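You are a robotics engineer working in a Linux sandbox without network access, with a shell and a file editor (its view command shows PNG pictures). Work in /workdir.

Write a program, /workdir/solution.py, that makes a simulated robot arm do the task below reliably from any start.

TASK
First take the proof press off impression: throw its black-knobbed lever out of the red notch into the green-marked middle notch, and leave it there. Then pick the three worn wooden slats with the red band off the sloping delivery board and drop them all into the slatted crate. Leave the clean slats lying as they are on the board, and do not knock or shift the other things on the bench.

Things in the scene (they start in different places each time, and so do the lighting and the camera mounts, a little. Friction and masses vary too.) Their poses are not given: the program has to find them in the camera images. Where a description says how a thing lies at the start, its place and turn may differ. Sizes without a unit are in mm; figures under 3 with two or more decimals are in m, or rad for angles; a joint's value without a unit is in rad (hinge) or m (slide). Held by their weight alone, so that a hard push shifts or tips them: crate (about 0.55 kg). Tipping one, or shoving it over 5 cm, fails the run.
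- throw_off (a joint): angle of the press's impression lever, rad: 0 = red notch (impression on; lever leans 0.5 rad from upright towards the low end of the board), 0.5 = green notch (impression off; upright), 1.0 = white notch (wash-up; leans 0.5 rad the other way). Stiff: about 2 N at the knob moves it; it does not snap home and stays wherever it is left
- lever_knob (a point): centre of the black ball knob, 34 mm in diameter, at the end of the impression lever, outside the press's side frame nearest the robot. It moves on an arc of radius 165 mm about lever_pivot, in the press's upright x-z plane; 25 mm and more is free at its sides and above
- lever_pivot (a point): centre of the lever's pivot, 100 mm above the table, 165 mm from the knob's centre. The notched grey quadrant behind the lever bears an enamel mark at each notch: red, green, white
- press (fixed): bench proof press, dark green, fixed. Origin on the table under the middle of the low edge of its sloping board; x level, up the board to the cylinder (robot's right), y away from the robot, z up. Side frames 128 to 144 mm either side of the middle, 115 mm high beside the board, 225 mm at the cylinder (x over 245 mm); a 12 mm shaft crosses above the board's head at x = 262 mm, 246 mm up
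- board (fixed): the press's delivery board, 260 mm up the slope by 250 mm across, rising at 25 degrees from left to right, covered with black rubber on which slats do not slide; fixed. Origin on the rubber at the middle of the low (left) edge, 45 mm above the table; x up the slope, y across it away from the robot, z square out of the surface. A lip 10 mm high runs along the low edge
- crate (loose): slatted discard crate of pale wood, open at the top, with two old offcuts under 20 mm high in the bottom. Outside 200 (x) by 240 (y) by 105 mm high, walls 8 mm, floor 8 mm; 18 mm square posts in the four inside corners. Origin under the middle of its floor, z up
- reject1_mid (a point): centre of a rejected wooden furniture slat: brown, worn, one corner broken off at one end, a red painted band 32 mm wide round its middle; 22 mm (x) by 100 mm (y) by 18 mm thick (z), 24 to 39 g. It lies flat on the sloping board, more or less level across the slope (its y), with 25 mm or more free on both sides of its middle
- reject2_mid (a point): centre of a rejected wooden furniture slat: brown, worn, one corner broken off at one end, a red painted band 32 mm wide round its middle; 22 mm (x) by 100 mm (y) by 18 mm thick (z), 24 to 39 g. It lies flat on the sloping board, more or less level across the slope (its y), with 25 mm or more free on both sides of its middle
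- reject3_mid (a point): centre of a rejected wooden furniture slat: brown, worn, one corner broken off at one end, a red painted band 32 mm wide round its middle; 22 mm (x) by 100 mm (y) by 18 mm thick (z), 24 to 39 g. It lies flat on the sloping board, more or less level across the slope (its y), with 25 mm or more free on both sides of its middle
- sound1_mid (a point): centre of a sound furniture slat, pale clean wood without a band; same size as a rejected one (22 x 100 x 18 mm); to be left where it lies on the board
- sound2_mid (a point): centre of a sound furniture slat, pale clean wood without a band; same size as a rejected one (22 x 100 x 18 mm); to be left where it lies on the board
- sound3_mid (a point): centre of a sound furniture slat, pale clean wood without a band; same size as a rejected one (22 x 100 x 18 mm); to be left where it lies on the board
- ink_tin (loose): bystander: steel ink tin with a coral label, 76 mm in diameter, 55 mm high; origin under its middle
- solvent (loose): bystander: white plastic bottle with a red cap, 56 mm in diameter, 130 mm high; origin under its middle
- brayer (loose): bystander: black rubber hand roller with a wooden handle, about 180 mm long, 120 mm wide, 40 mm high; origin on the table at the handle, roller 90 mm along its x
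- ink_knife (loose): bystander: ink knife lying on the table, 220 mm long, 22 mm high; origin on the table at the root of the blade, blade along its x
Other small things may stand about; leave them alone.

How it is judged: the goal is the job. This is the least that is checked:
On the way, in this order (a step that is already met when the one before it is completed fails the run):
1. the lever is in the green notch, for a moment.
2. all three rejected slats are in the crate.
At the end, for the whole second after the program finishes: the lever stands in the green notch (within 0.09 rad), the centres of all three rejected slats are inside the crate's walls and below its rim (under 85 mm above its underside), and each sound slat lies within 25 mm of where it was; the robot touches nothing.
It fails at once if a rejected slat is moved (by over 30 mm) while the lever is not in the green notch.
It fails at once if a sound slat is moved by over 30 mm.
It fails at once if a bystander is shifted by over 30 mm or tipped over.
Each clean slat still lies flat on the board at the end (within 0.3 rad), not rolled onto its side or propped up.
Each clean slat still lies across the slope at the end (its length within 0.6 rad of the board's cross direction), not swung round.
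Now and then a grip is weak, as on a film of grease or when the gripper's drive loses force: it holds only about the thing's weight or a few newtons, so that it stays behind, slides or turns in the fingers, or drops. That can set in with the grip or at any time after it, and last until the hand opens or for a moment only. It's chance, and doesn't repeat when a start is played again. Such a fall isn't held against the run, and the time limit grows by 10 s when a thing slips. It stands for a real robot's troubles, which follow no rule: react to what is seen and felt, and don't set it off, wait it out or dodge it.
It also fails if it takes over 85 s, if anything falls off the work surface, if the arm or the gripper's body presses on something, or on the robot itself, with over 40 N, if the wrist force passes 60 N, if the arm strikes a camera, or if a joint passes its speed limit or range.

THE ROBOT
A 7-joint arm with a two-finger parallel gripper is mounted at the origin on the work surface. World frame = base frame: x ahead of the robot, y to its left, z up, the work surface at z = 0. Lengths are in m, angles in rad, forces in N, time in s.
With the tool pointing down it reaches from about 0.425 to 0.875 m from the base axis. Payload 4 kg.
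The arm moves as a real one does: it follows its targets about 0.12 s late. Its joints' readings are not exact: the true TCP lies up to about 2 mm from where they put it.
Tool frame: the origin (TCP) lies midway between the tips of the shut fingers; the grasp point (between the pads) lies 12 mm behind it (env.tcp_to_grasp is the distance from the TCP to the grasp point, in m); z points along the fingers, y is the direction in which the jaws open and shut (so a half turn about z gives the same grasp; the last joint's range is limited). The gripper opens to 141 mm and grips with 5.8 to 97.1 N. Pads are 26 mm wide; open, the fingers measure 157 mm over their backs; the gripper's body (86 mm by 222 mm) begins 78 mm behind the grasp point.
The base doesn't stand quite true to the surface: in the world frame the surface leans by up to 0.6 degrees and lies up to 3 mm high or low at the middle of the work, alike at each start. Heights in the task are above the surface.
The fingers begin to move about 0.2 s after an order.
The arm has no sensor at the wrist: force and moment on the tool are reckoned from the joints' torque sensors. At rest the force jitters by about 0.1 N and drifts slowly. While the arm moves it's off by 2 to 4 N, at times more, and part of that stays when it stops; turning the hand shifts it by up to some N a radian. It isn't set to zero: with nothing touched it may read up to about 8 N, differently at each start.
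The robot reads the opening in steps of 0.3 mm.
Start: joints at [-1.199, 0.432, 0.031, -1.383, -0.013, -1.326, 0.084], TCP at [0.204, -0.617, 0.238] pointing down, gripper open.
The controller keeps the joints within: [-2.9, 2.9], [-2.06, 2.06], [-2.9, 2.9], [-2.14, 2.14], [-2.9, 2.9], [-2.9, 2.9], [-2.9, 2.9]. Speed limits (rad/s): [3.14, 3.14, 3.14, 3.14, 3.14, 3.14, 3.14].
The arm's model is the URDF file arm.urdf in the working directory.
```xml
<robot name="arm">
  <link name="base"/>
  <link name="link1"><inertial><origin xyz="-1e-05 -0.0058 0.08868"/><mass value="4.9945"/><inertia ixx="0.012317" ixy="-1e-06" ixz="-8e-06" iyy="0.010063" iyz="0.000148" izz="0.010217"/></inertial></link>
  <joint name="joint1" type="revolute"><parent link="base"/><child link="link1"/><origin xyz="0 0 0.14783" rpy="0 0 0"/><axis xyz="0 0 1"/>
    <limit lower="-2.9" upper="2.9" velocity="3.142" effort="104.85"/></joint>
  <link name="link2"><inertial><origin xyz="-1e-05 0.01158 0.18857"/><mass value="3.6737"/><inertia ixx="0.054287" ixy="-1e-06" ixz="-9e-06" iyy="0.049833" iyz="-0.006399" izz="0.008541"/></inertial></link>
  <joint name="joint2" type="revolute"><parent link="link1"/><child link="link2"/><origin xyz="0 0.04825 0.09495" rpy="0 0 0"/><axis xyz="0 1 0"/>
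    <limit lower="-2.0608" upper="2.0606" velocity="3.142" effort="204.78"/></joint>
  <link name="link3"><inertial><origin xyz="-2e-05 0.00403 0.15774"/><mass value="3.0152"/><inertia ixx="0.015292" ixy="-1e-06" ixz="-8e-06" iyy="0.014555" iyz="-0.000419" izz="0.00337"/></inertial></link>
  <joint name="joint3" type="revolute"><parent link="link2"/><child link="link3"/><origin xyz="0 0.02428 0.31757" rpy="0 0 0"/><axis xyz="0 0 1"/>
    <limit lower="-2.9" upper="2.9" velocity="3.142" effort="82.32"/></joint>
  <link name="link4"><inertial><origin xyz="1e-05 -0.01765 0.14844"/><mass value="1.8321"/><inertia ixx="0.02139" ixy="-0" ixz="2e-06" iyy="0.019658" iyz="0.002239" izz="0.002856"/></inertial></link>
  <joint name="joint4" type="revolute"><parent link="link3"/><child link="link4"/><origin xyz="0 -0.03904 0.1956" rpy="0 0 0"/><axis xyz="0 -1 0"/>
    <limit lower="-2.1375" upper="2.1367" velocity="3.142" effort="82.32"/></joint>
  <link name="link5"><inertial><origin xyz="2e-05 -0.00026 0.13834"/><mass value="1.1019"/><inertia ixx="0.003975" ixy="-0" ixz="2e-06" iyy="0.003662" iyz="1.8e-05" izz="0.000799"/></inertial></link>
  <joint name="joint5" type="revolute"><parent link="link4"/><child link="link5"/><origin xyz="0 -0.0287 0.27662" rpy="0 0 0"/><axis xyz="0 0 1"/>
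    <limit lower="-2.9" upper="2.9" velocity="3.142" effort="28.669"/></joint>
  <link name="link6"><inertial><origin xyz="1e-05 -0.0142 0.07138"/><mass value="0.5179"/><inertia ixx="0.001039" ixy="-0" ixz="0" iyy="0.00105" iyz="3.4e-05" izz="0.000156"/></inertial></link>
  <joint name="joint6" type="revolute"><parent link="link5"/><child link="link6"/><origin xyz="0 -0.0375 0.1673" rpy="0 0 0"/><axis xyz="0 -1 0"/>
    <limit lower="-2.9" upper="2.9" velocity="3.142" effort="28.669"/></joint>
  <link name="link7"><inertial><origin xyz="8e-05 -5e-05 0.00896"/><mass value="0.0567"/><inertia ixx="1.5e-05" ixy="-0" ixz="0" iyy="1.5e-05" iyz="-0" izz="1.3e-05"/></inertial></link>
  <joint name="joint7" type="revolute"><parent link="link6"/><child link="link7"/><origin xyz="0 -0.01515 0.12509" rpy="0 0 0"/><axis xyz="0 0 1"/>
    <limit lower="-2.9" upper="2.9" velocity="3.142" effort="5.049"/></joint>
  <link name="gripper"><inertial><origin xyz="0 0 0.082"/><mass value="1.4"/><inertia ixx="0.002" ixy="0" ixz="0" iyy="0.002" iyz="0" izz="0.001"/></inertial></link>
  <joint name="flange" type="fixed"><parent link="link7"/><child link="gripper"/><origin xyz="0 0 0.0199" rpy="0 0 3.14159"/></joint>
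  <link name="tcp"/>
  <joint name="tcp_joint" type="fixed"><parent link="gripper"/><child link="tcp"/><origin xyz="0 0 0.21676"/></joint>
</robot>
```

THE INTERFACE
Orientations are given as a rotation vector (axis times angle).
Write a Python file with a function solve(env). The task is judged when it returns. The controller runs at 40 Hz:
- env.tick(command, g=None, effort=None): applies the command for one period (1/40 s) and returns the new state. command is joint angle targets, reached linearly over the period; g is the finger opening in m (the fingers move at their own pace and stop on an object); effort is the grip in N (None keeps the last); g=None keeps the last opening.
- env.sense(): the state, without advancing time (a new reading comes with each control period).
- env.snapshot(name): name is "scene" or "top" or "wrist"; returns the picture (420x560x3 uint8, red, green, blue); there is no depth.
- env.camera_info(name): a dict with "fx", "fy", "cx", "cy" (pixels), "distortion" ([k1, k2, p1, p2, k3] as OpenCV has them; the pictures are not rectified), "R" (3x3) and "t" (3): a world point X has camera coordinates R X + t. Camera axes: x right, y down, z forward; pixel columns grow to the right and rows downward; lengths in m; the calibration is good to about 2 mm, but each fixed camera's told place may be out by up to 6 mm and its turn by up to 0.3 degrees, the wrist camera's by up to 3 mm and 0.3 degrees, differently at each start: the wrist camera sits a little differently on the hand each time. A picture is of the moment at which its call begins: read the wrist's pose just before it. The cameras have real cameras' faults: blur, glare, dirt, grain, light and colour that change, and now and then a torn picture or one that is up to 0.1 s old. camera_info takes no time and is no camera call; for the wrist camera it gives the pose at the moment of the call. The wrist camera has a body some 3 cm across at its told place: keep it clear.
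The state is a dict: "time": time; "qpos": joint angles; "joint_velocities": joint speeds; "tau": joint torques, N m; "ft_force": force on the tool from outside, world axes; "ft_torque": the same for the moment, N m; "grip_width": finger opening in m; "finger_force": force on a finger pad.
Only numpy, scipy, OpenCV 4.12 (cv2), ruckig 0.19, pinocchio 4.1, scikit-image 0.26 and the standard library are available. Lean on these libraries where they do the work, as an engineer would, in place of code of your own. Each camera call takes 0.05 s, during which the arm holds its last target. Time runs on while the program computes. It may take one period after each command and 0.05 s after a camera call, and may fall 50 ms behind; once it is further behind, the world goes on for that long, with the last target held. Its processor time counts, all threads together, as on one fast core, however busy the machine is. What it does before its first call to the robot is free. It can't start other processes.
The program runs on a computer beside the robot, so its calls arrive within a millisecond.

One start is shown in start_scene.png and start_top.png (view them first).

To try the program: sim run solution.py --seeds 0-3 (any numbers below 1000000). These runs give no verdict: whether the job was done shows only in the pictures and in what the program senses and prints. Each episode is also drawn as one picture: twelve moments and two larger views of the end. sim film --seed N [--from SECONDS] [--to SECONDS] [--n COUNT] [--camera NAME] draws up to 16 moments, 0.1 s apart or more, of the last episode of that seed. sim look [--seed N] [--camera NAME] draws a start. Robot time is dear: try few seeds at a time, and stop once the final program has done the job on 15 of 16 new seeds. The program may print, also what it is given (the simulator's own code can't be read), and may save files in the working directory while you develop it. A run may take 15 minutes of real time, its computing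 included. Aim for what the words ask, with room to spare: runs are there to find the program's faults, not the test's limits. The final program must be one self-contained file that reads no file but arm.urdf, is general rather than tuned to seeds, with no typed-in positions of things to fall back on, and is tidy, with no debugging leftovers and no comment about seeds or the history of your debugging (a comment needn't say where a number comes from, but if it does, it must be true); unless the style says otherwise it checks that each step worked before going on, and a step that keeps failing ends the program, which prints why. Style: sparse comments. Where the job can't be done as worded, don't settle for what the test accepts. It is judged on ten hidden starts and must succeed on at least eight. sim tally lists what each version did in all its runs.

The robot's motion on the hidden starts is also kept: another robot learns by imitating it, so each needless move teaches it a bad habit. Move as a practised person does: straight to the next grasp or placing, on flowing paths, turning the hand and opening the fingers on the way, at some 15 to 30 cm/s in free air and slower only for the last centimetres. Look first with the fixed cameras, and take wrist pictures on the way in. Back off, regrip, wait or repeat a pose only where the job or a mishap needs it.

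View /workdir/start_scene.png

View /workdir/start_top.png

```bash
cd /workdir; ls -la; sim --help; cat arm.urdf | head -50; nproc; python3 --version
```

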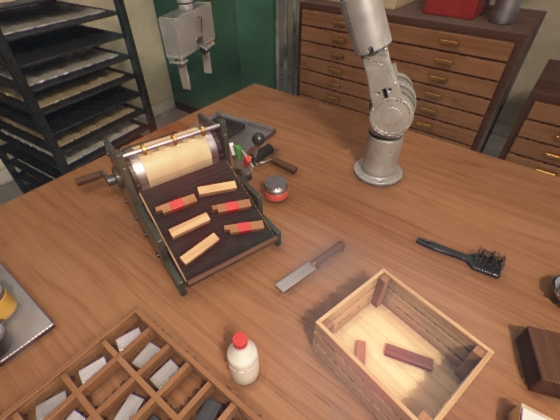

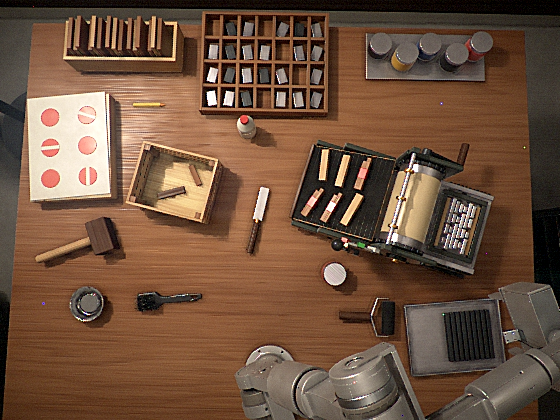

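```text
total 824
drwxr-xr-x  3 agent agent   4096 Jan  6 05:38 .
drwxr-xr-x 23 root  root    4096 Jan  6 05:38 ..
-rw-r--r--  1 agent agent   3473 Jan  1  1970 arm.urdf
drwxr-xr-x  2 agent agent   4096 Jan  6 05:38 pics
-rw-r--r--  1 agent agent 353953 Jan  1  1970 start_scene.png
-rw-r--r--  1 agent agent 468173 Jan  1  1970 start_top.png
usage: sim [-h] {run,look,film,tally} ...

positional arguments:
  {run,look,film,tally}

options:
  -h, --help            show this help message and exit
<robot name="arm">
  <link name="base"/>
  <link name="link1"><inertial><origin xyz="-1e-05 -0.0058 0.08868"/><mass value="4.9945"/><inertia ixx="0.012317" ixy="-1e-06" ixz="-8e-06" iyy="0.010063" iyz="0.000148" izz="0.010217"/></inertial></link>
  <joint name="joint1" type="revolute"><parent link="base"/><child link="link1"/><origin xyz="0 0 0.14783" rpy="0 0 0"/><axis xyz="0 0 1"/>
    <limit lower="-2.9" upper="2.9" velocity="3.142" effort="104.85"/></joint>
  <link name="link2"><inertial><origin xyz="-1e-05 0.01158 0.18857"/><mass value="3.6737"/><inertia ixx="0.054287" ixy="-1e-06" ixz="-9e-06" iyy="0.049833" iyz="-0.006399" izz="0.008541"/></inertial></link>
  <joint name="joint2" type="revolute"><parent link="link1"/><child link="link2"/><origin xyz="0 0.04825 0.09495" rpy="0 0 0"/><axis xyz="0 1 0"/>
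    <limit lower="-2.0608" upper="2.0606" velocity="3.142" effort="204.78"/></joint>
  <link name="link3"><inertial><origin xyz="-2e-05 0.00403 0.15774"/><mass value="3.0152"/><inertia ixx="0.015292" ixy="-1e-06" ixz="-8e-06" iyy="0.014555" iyz="-0.000419" izz="0.00337"/></inertial></link>
  <joint name="joint3" type="revolute"><parent link="link2"/><child link="link3"/><origin xyz="0 0.02428 0.31757" rpy="0 0 0"/><axis xyz="0 0 1"/>
    <limit lower="-2.9" upper="2.9" velocity="3.142" effort="82.32"/></joint>
  <link name="link4"><inertial><origin xyz="1e-05 -0.01765 0.14844"/><mass value="1.8321"/><inertia ixx="0.02139" ixy="-0" ixz="2e-06" iyy="0.019658" iyz="0.002239" izz="0.002856"/></inertial></link>
  <joint name="joint4" type="revolute"><parent link="link3"/><child link="link4"/><origin xyz="0 -0.03904 0.1956" rpy="0 0 0"/><axis xyz="0 -1 0"/>
    <limit lower="-2.1375" upper="2.1367" velocity="3.142" effort="82.32"/></joint>
  <link name="link5"><inertial><origin xyz="2e-05 -0.00026 0.13834"/><mass value="1.1019"/><inertia ixx="0.003975" ixy="-0" ixz="2e-06" iyy="0.003662" iyz="1.8e-05" izz="0.000799"/></inertial></link>
  <joint name="joint5" type="revolute"><parent link="link4"/><child link="link5"/><origin xyz="0 -0.0287 0.27662" rpy="0 0 0"/><axis xyz="0 0 1"/>
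    <limit lower="-2.9" upper="2.9" velocity="3.142" effort="28.669"/></joint>
  <link name="link6"><inertial><origin xyz="1e-05 -0.0142 0.07138"/><mass value="0.5179"/><inertia ixx="0.001039" ixy="-0" ixz="0" iyy="0.00105" iyz="3.4e-05" izz="0.000156"/></inertial></link>
  <joint name="joint6" type="revolute"><parent link="link5"/><child link="link6"/><origin xyz="0 -0.0375 0.1673" rpy="0 0 0"/><axis xyz="0 -1 0"/>
    <limit lower="-2.9" upper="2.9" velocity="3.142" effort="28.669"/></joint>
  <link name="link7"><inertial><origin xyz="8e-05 -5e-05 0.00896"/><mass value="0.0567"/><inertia ixx="1.5e-05" ixy="-0" ixz="0" iyy="1.5e-05" iyz="-0" izz="1.3e-05"/></inertial></link>
  <joint name="joint7" type="revolute"><parent link="link6"/><child link="link7"/><origin xyz="0 -0.01515 0.12509" rpy="0 0 0"/><axis xyz="0 0 1"/>
    <limit lower="-2.9" upper="2.9" velocity="3.142" effort="5.049"/></joint>
  <link name="gripper"><inertial><origin xyz="0 0 0.082"/><mass value="1.4"/><inertia ixx="0.002" ixy="0" ixz="0" iyy="0.002" iyz="0" izz="0.001"/></inertial></link>
  <joint name="flange" type="fixed"><parent link="link7"/><child link="gripper"/><origin xyz="0 0 0.0199" rpy="0 0 3.14159"/></joint>
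  <link name="tcp"/>
  <joint name="tcp_joint" type="fixed"><parent link="gripper"/><child link="tcp"/><origin xyz="0 0 0.21676"/></joint>
</robot>4
Python 3.13.15
```

```bash
cd /workdir; sim run -h; sim look -h; sim film -h; sim tally; ls pics; for s in 1 2; do sim look --seed $s; done; sim look --seed 1 --camera wrist
```

```text
usage: sim run [-h] [--seeds SEEDS] [--film] program

positional arguments:
  program

options:
  -h, --help     show this help message and exit
  --seeds SEEDS
  --film
usage: sim look [-h] [--seed SEED] [--camera CAMERA]

options:
  -h, --help       show this help message and exit
  --seed SEED
  --camera CAMERA
usage: sim film [-h] [--seed SEED] [--from START] [--to STOP] [--n N]
                [--camera CAMERA]

options:
  -h, --help       show this help message and exit
  --seed SEED
  --from START
  --to STOP
  --n N
  --camera CAMERA
no runs yet
picture: /workdir/pics/look_1.png
picture: /workdir/pics/look_2.png
picture: /workdir/pics/look_3.png
```

View /workdir/pics/look_1.png

View /workdir/pics/look_2.png

View /workdir/pics/look_3.png

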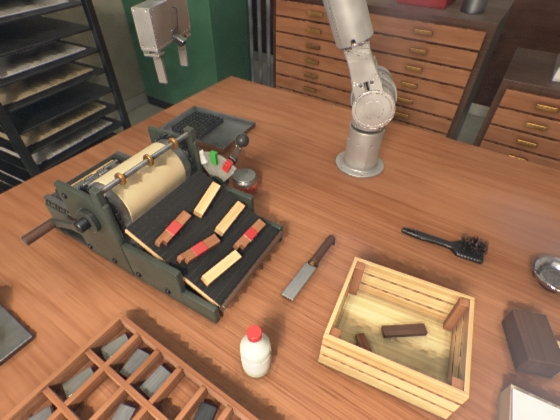

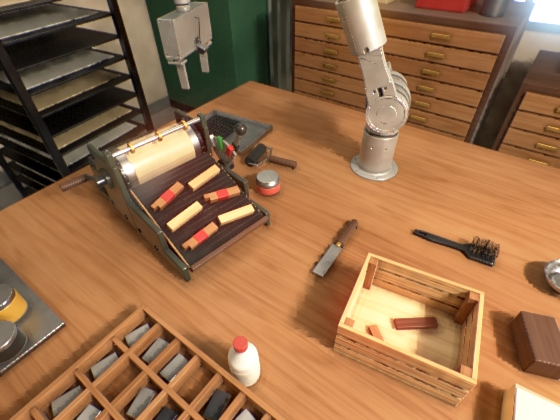

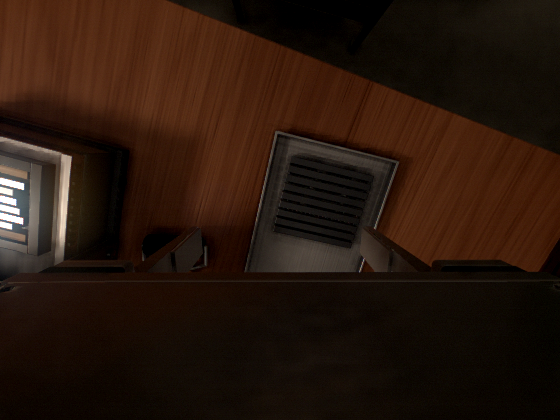

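```bash
cd /workdir; mkdir -p dev data; cat > dev/cap.py <<'E'
import pickle, numpy as np, os, time
def solve(env):
    d={'state':env.sense(),'t2g':env.tcp_to_grasp}
    for n in ['scene','top','wrist']:
        d[n+'_info']=env.camera_info(n)
        d[n]=[env.snapshot(n) for _ in range(3 if n!='wrist' else 1)]
    k=len([f for f in os.listdir('data') if f.startswith('cap')])
    name='data/cap_%d.pkl'%time.time_ns()
    pickle.dump(d,open(name,'wb'))
    print(name, os.getcwd(), [a for a in dir(env) if not a.startswith('_')])
    print(d['state'])
    for n in ['scene','top','wrist']: print(n,d[n+'_info'])
E
sim run dev/cap.py --seeds 0-1; ls data pics
```

```text
seed 0: ran (1.65 s)
  peaks (forces smoothed over 0.04 s; joint_speed as a share of its limit): {'wrist_N': 0.02, 'joint_speed': 0.0}
  printed:
    data/cap_1799213956095324318.pkl /workdir ['IKError', 'camera_info', 'sense', 'snapshot', 'tcp_to_grasp', 'tick']
    {'time': 0.0, 'qpos': array([-1.20220709,  0.43251859,  0.03424081, -1.38817513, -0.01322156,
           -1.32526906,  0.0856964 ]), 'joint_velocities': array([-6.90147864e-04, -7.74470373e-04, -6.40614379e-04,  1.78959962e-05,
           -1.27068106e-04,  6.38078601e-04,  1.43161470e-04]), 'tau': array([ -2.18456273, -46.50747074,  -3.61952534,  17.40543936,
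            -2.62647146,   0.51642632,   0.12656582]), 'ft_force': array([ 2.22692688,  2.66666509, -4.3637382 ]), 'ft_torque': array([ 0.4407743 , -0.18110647,  0.11210771]), 'finger_force': 0.0, 'grip_width': 0.14060999999999998}
    scene {'fx': 344.3475, 'fy': 343.9275, 'cx': 276.805, 'cy': 211.69625, 'distortion': array([-0.05248,  0.06424,  0.00052,  0.00041, -0.0226 ]), 'R': array([[-0.59507421,  0.80348809,  0.01713365],
           [ 0.55121541,  0.42356656, -0.7188553 ],
           [-0.58484892, -0.41832792, -0.69494856]]), 't': array([ 0.30668387, -0.15502615,  1.18976654])}
    top {'fx': 404.2675, 'fy': 404.39000000000004, 'cx': 282.69666666666666, 'cy': 211.36083333333335, 'distortion': array([ 5.900e-03, -4.444e-02, -1.500e-04, -7.000e-05,  3.001e-02]), 'R': array([[-0.00734264, -0.99996304, -0.00447231],
           [-0.99341056,  0.00780593, -0.11434388],
           [ 0.11437457,  0.00360325, -0.99343116]]), 't': array([-0.02754914,  0.52598156,  1.24472955])}
    wrist {'fx': 234.94916666666668, 'fy': 234.94916666666668, 'cx': 279.5, 'cy': 209.5, 'distortion': array([0., 0., 0., 0., 0.]), 'R': array([[-9.50105252e-01, -3.11929310e-01, -3.39340388e-04],
           [-3.03124047e-01,  9.23027557e-01,  2.36930243e-01],
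           [-7.35922669e-02,  2.25211531e-01, -9.71526605e-01]]), 't': array([0.00448414, 0.5980814 , 0.59169816])}
seed 1: ran (1.65 s)
  peaks (forces smoothed over 0.04 s; joint_speed as a share of its limit): {'wrist_N': 0.02, 'joint_speed': 0.0}
  printed:
    data/cap_1799213955547123285.pkl /workdir ['IKError', 'camera_info', 'sense', 'snapshot', 'tcp_to_grasp', 'tick']
    {'time': 0.0, 'qpos': array([-1.20220528,  0.43252025,  0.03423829, -1.38817693, -0.01322105,
           -1.32526428,  0.08569283]), 'joint_velocities': array([-5.93633726e-04, -5.29359020e-04,  6.18599992e-04,  5.88868899e-04,
           -4.42197202e-05,  1.37094879e-04,  3.32250257e-04]), 'tau': array([ 6.45131558e-01, -4.51466690e+01, -1.49256170e+00,  1.44083118e+01,
           -1.44630101e+00, -5.32638714e-01, -8.21281214e-03]), 'ft_force': array([-0.04865587, -3.69260479, -1.15628772]), 'ft_torque': array([ 0.00674065, -0.00718011, -0.01259325]), 'finger_force': 0.0, 'grip_width': 0.14060999999999998}
    scene {'fx': 344.3475, 'fy': 343.9275, 'cx': 276.805, 'cy': 211.69625, 'distortion': array([-0.05248,  0.06424,  0.00052,  0.00041, -0.0226 ]), 'R': array([[-0.55581252,  0.8311763 ,  0.01477831],
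           [ 0.56118362,  0.38826354, -0.73097494],
           [-0.61330693, -0.39799168, -0.68224426]]), 't': array([ 0.28340652, -0.16443639,  1.16897884])}
    top {'fx': 404.2675, 'fy': 404.39000000000004, 'cx': 282.69666666666666, 'cy': 211.36083333333335, 'distortion': array([ 5.900e-03, -4.444e-02, -1.500e-04, -7.000e-05,  3.001e-02]), 'R': array([[-0.02040389, -0.99975539, -0.00853417],
           [-0.99225397,  0.02129553, -0.12238696],
           [ 0.12253876,  0.00597089, -0.99244577]]), 't': array([-0.00738746,  0.52081429,  1.26434533])}
    wrist {'fx': 234.94916666666668, 'fy': 234.94916666666668, 'cx': 279.5, 'cy': 209.5, 'distortion': array([0., 0., 0., 0., 0.]), 'R': array([[-9.50105252e-01, -3.11929310e-01, -3.39340388e-04],
           [-3.03124047e-01,  9.23027557e-01,  2.36930243e-01],
           [-7.35922669e-02,  2.25211531e-01, -9.71526605e-01]]), 't': array([0.00448274, 0.59808104, 0.59169899])}
2 run
data:
cap_1799213955547123285.pkl
cap_1799213956095324318.pkl

pics:
look_1.png
look_2.png
look_3.png
```

```bash
cd /workdir; rm data/*; sed -i '/print(d/d;/for n in .*print/d' dev/cap.py; cat > dev/ren.py <<'E'
import sys,re,os
s=None
for l in sys.stdin:
    m=re.match(r'seed (\d+)',l)
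    if m: s=int(m[1])
    m=re.search(r'data/(\w+?)_\d{12,}\.pkl',l)
    if m: os.rename(m[0],'data/%s%d.pkl'%(m[1],s))
    else: print(l,end='')
E
sim run dev/cap.py --seeds 0-15 | python3 dev/ren.py | grep -c seed; ls data
cat > dev/mont.py <<'E'
import pickle,cv2,numpy as np
for cam in ['top','scene']:
    ims=[pickle.load(open(f'data/cap{i}.pkl','rb'))[cam][0] for i in range(16)]
    for k in range(2):
        m=np.vstack([np.hstack(ims[8*k+r*3:8*k+r*3+3] if 8*k+r*3+3<=16 else ims[13:16]) for r in range(3)])
        cv2.imwrite(f'pics/m_{cam}{k}.png',m[...,::-1])
E
python3 dev/mont.py
```

View /workdir/pics/m_top0.png

View /workdir/pics/m_scene0.png

```text
16
cap0.pkl
cap1.pkl
cap10.pkl
cap11.pkl
cap12.pkl
cap13.pkl
cap14.pkl
cap15.pkl
cap2.pkl
cap3.pkl
cap4.pkl
cap5.pkl
cap6.pkl
cap7.pkl
cap8.pkl
cap9.pkl
```

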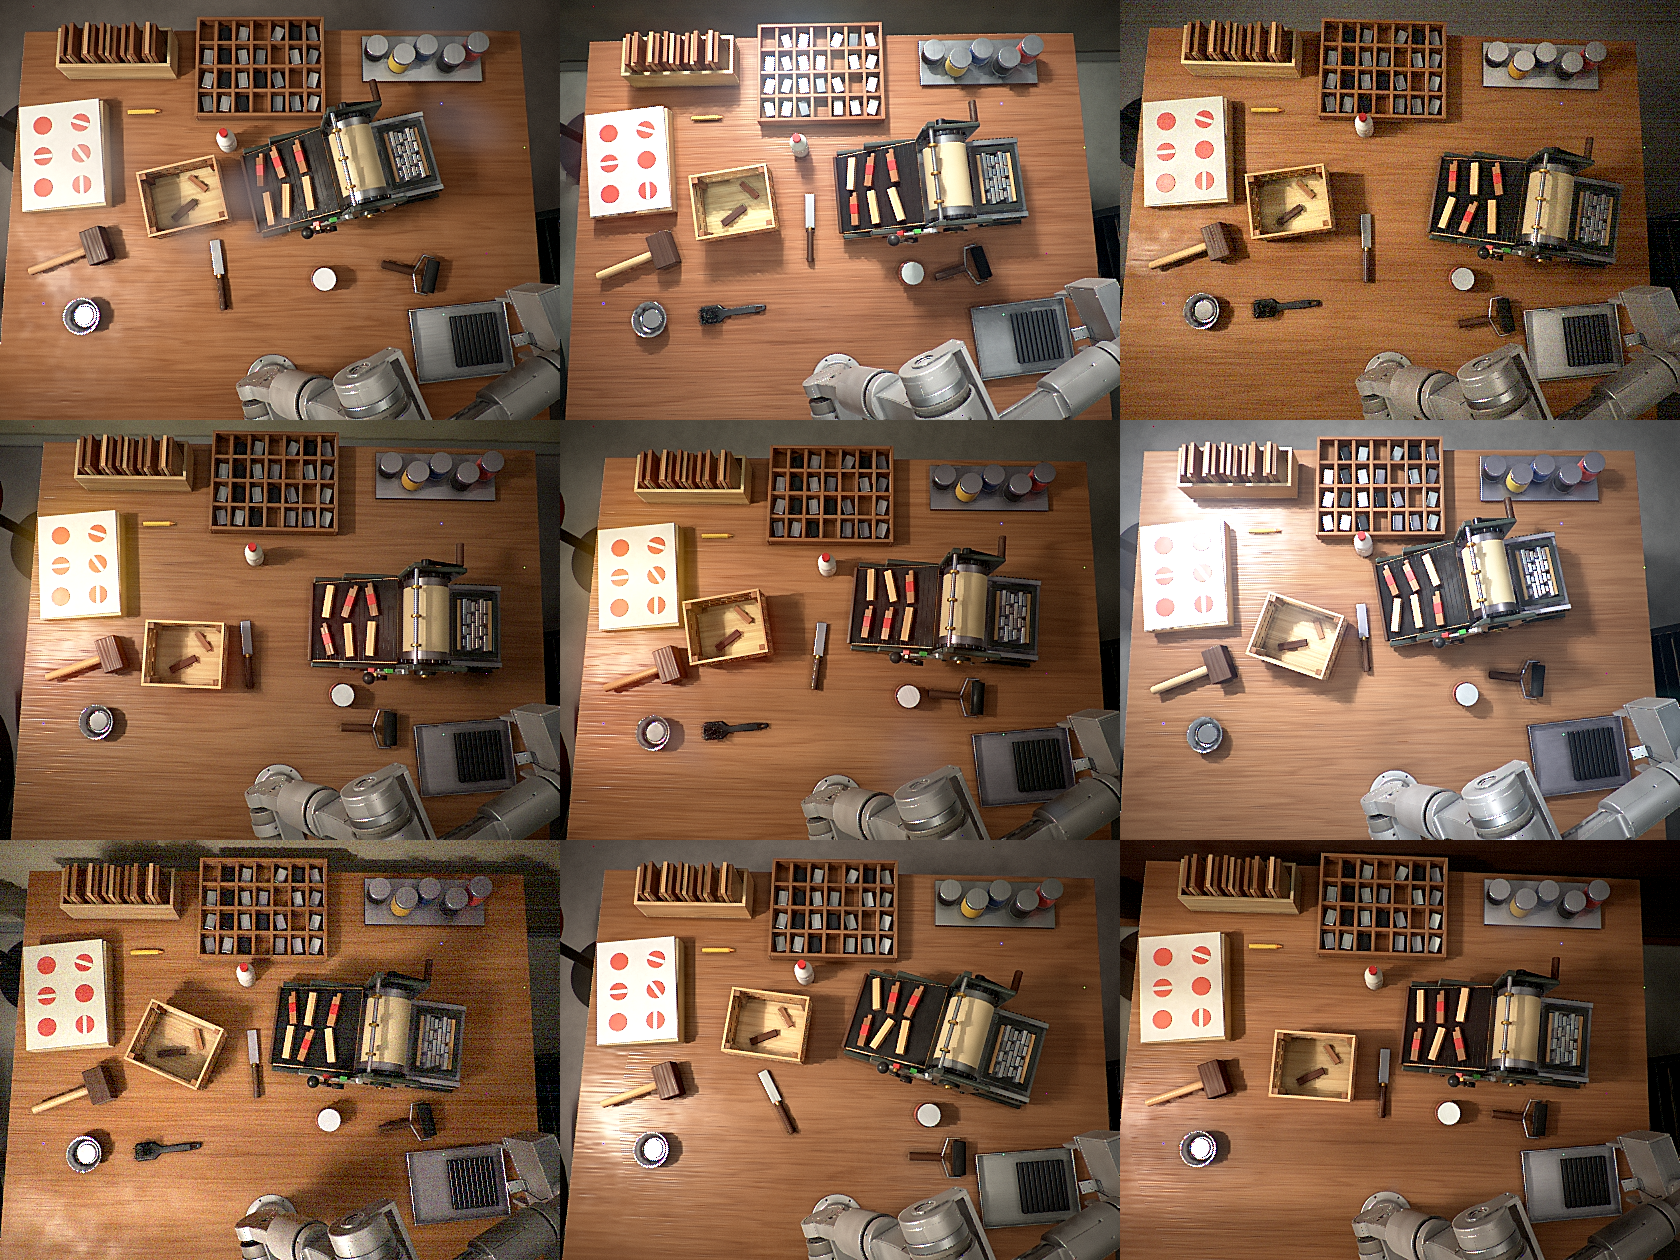

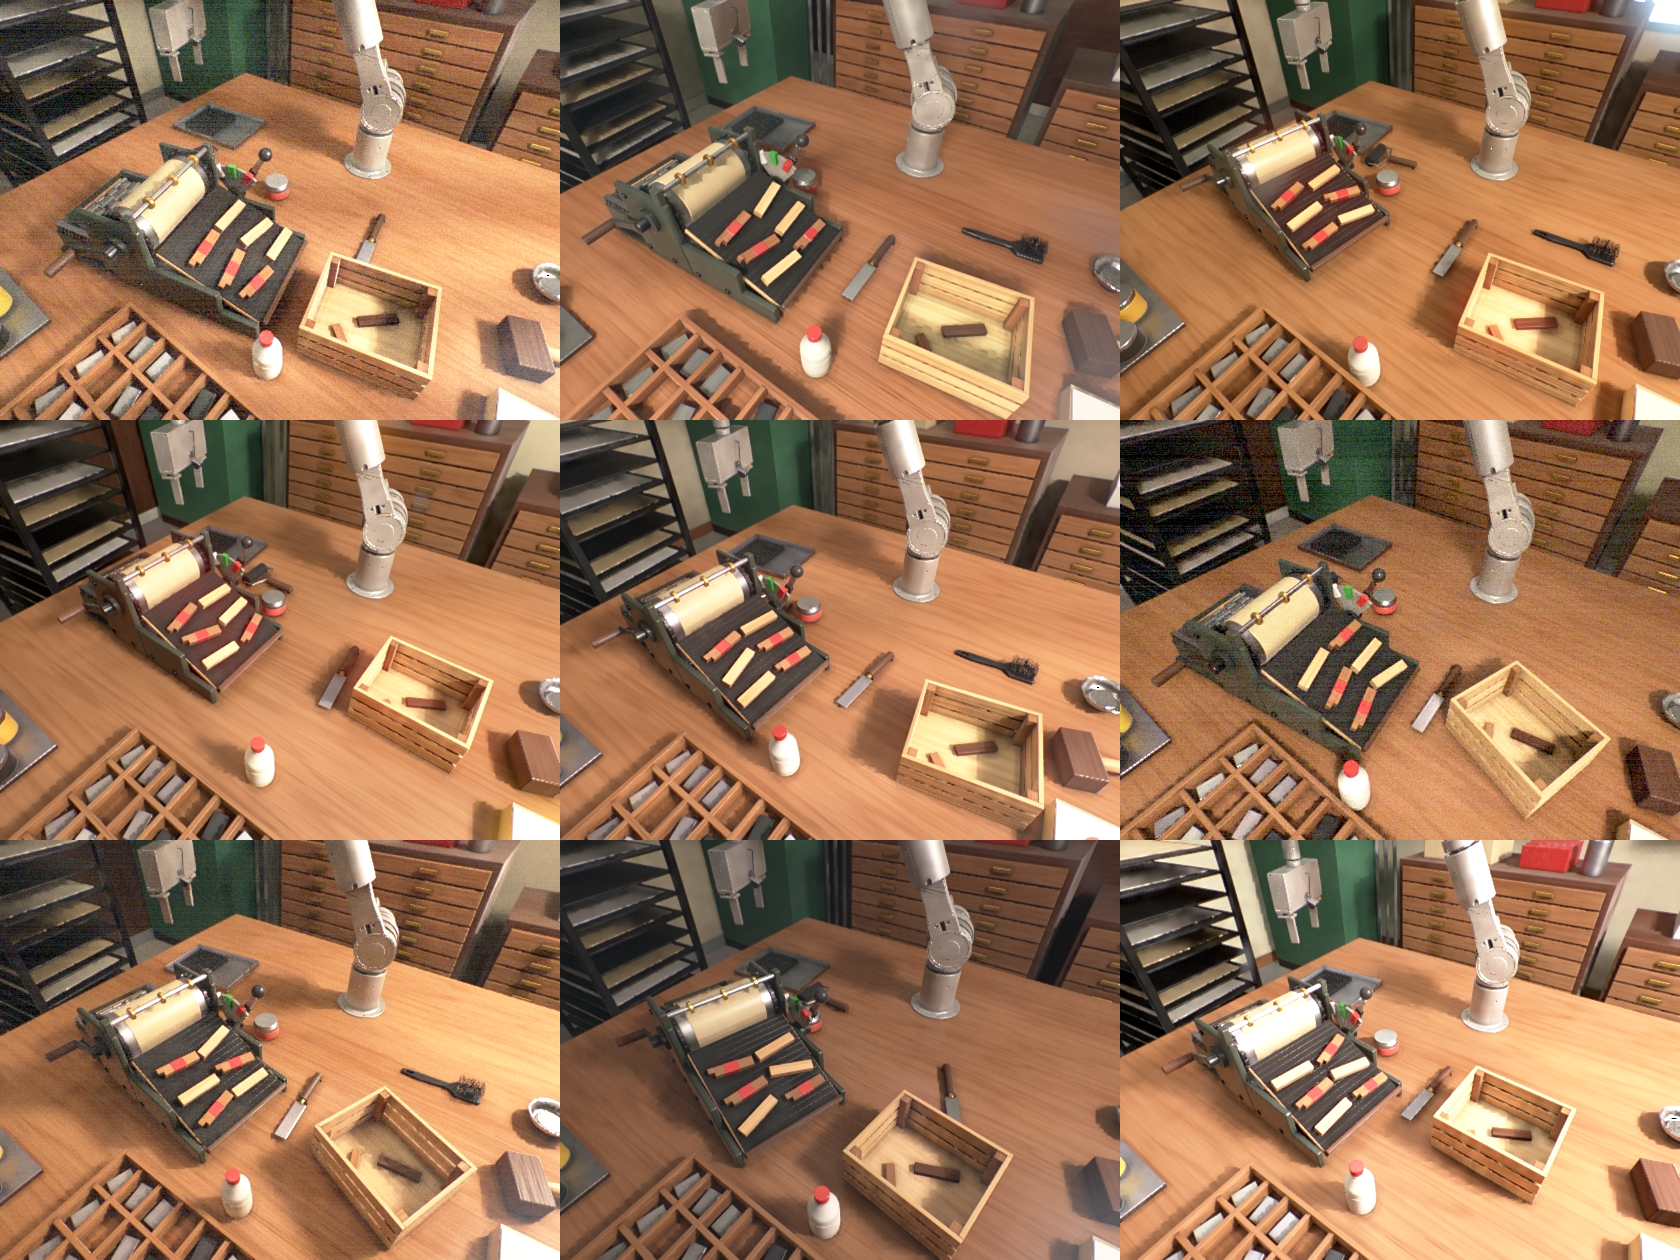

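```bash
cd /workdir; cat > dev/z.py <<'E'
import pickle,cv2,numpy as np
o=[]
for i in [1,4]:
    d=pickle.load(open(f'data/cap{i}.pkl','rb'))
    a=np.mean(d['top'],0).astype('uint8')[90:280,260:490]; b=np.mean(d['scene'],0).astype('uint8')[120:310,50:280]
    o.append(np.hstack([cv2.resize(x,None,fx=4,fy=4,interpolation=cv2.INTER_CUBIC) for x in (a,b)]))
cv2.imwrite('pics/z.png',np.vstack(o)[...,::-1])
for n in ['top','scene','wrist']:
    I=d[n+'_info'];print(n,-I['R'].T@I['t'])
import pinocchio as pin
m=pin.buildModelFromUrdf('arm.urdf');dd=m.createData();pin.framesForwardKinematics(m,dd,d['state']['qpos']);T=dd.oMf[m.getFrameId('tcp')]
print(T,d['t2g']);I=d['wrist_info'];print(T.rotation.T@(-I['R'].T@I['t']-T.translation),T.rotation.T@I['R'].T)
E
python3 dev/z.py
```

View /workdir/pics/z.png

```text
top [ 0.36425292 -0.03835986  1.31944551]
scene [0.97890149 0.33275012 0.69725343]
wrist [ 0.22909763 -0.68390443  0.4331492 ]
  R =
    0.311965    -0.950093 -0.000199538
   -0.950084    -0.311963   0.00439153
 -0.00423461  -0.00118043     -0.99999
  p =  0.203093 -0.615575  0.236217
 0.0115
[ 0.07219763 -0.00362308 -0.19723522] [[-3.93502202e-05 -9.72521260e-01 -2.32814081e-01]
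 [ 9.99999646e-01 -2.34048590e-04  8.08658234e-04]
 [-8.40927132e-04 -2.32813967e-01  9.72520925e-01]]
```

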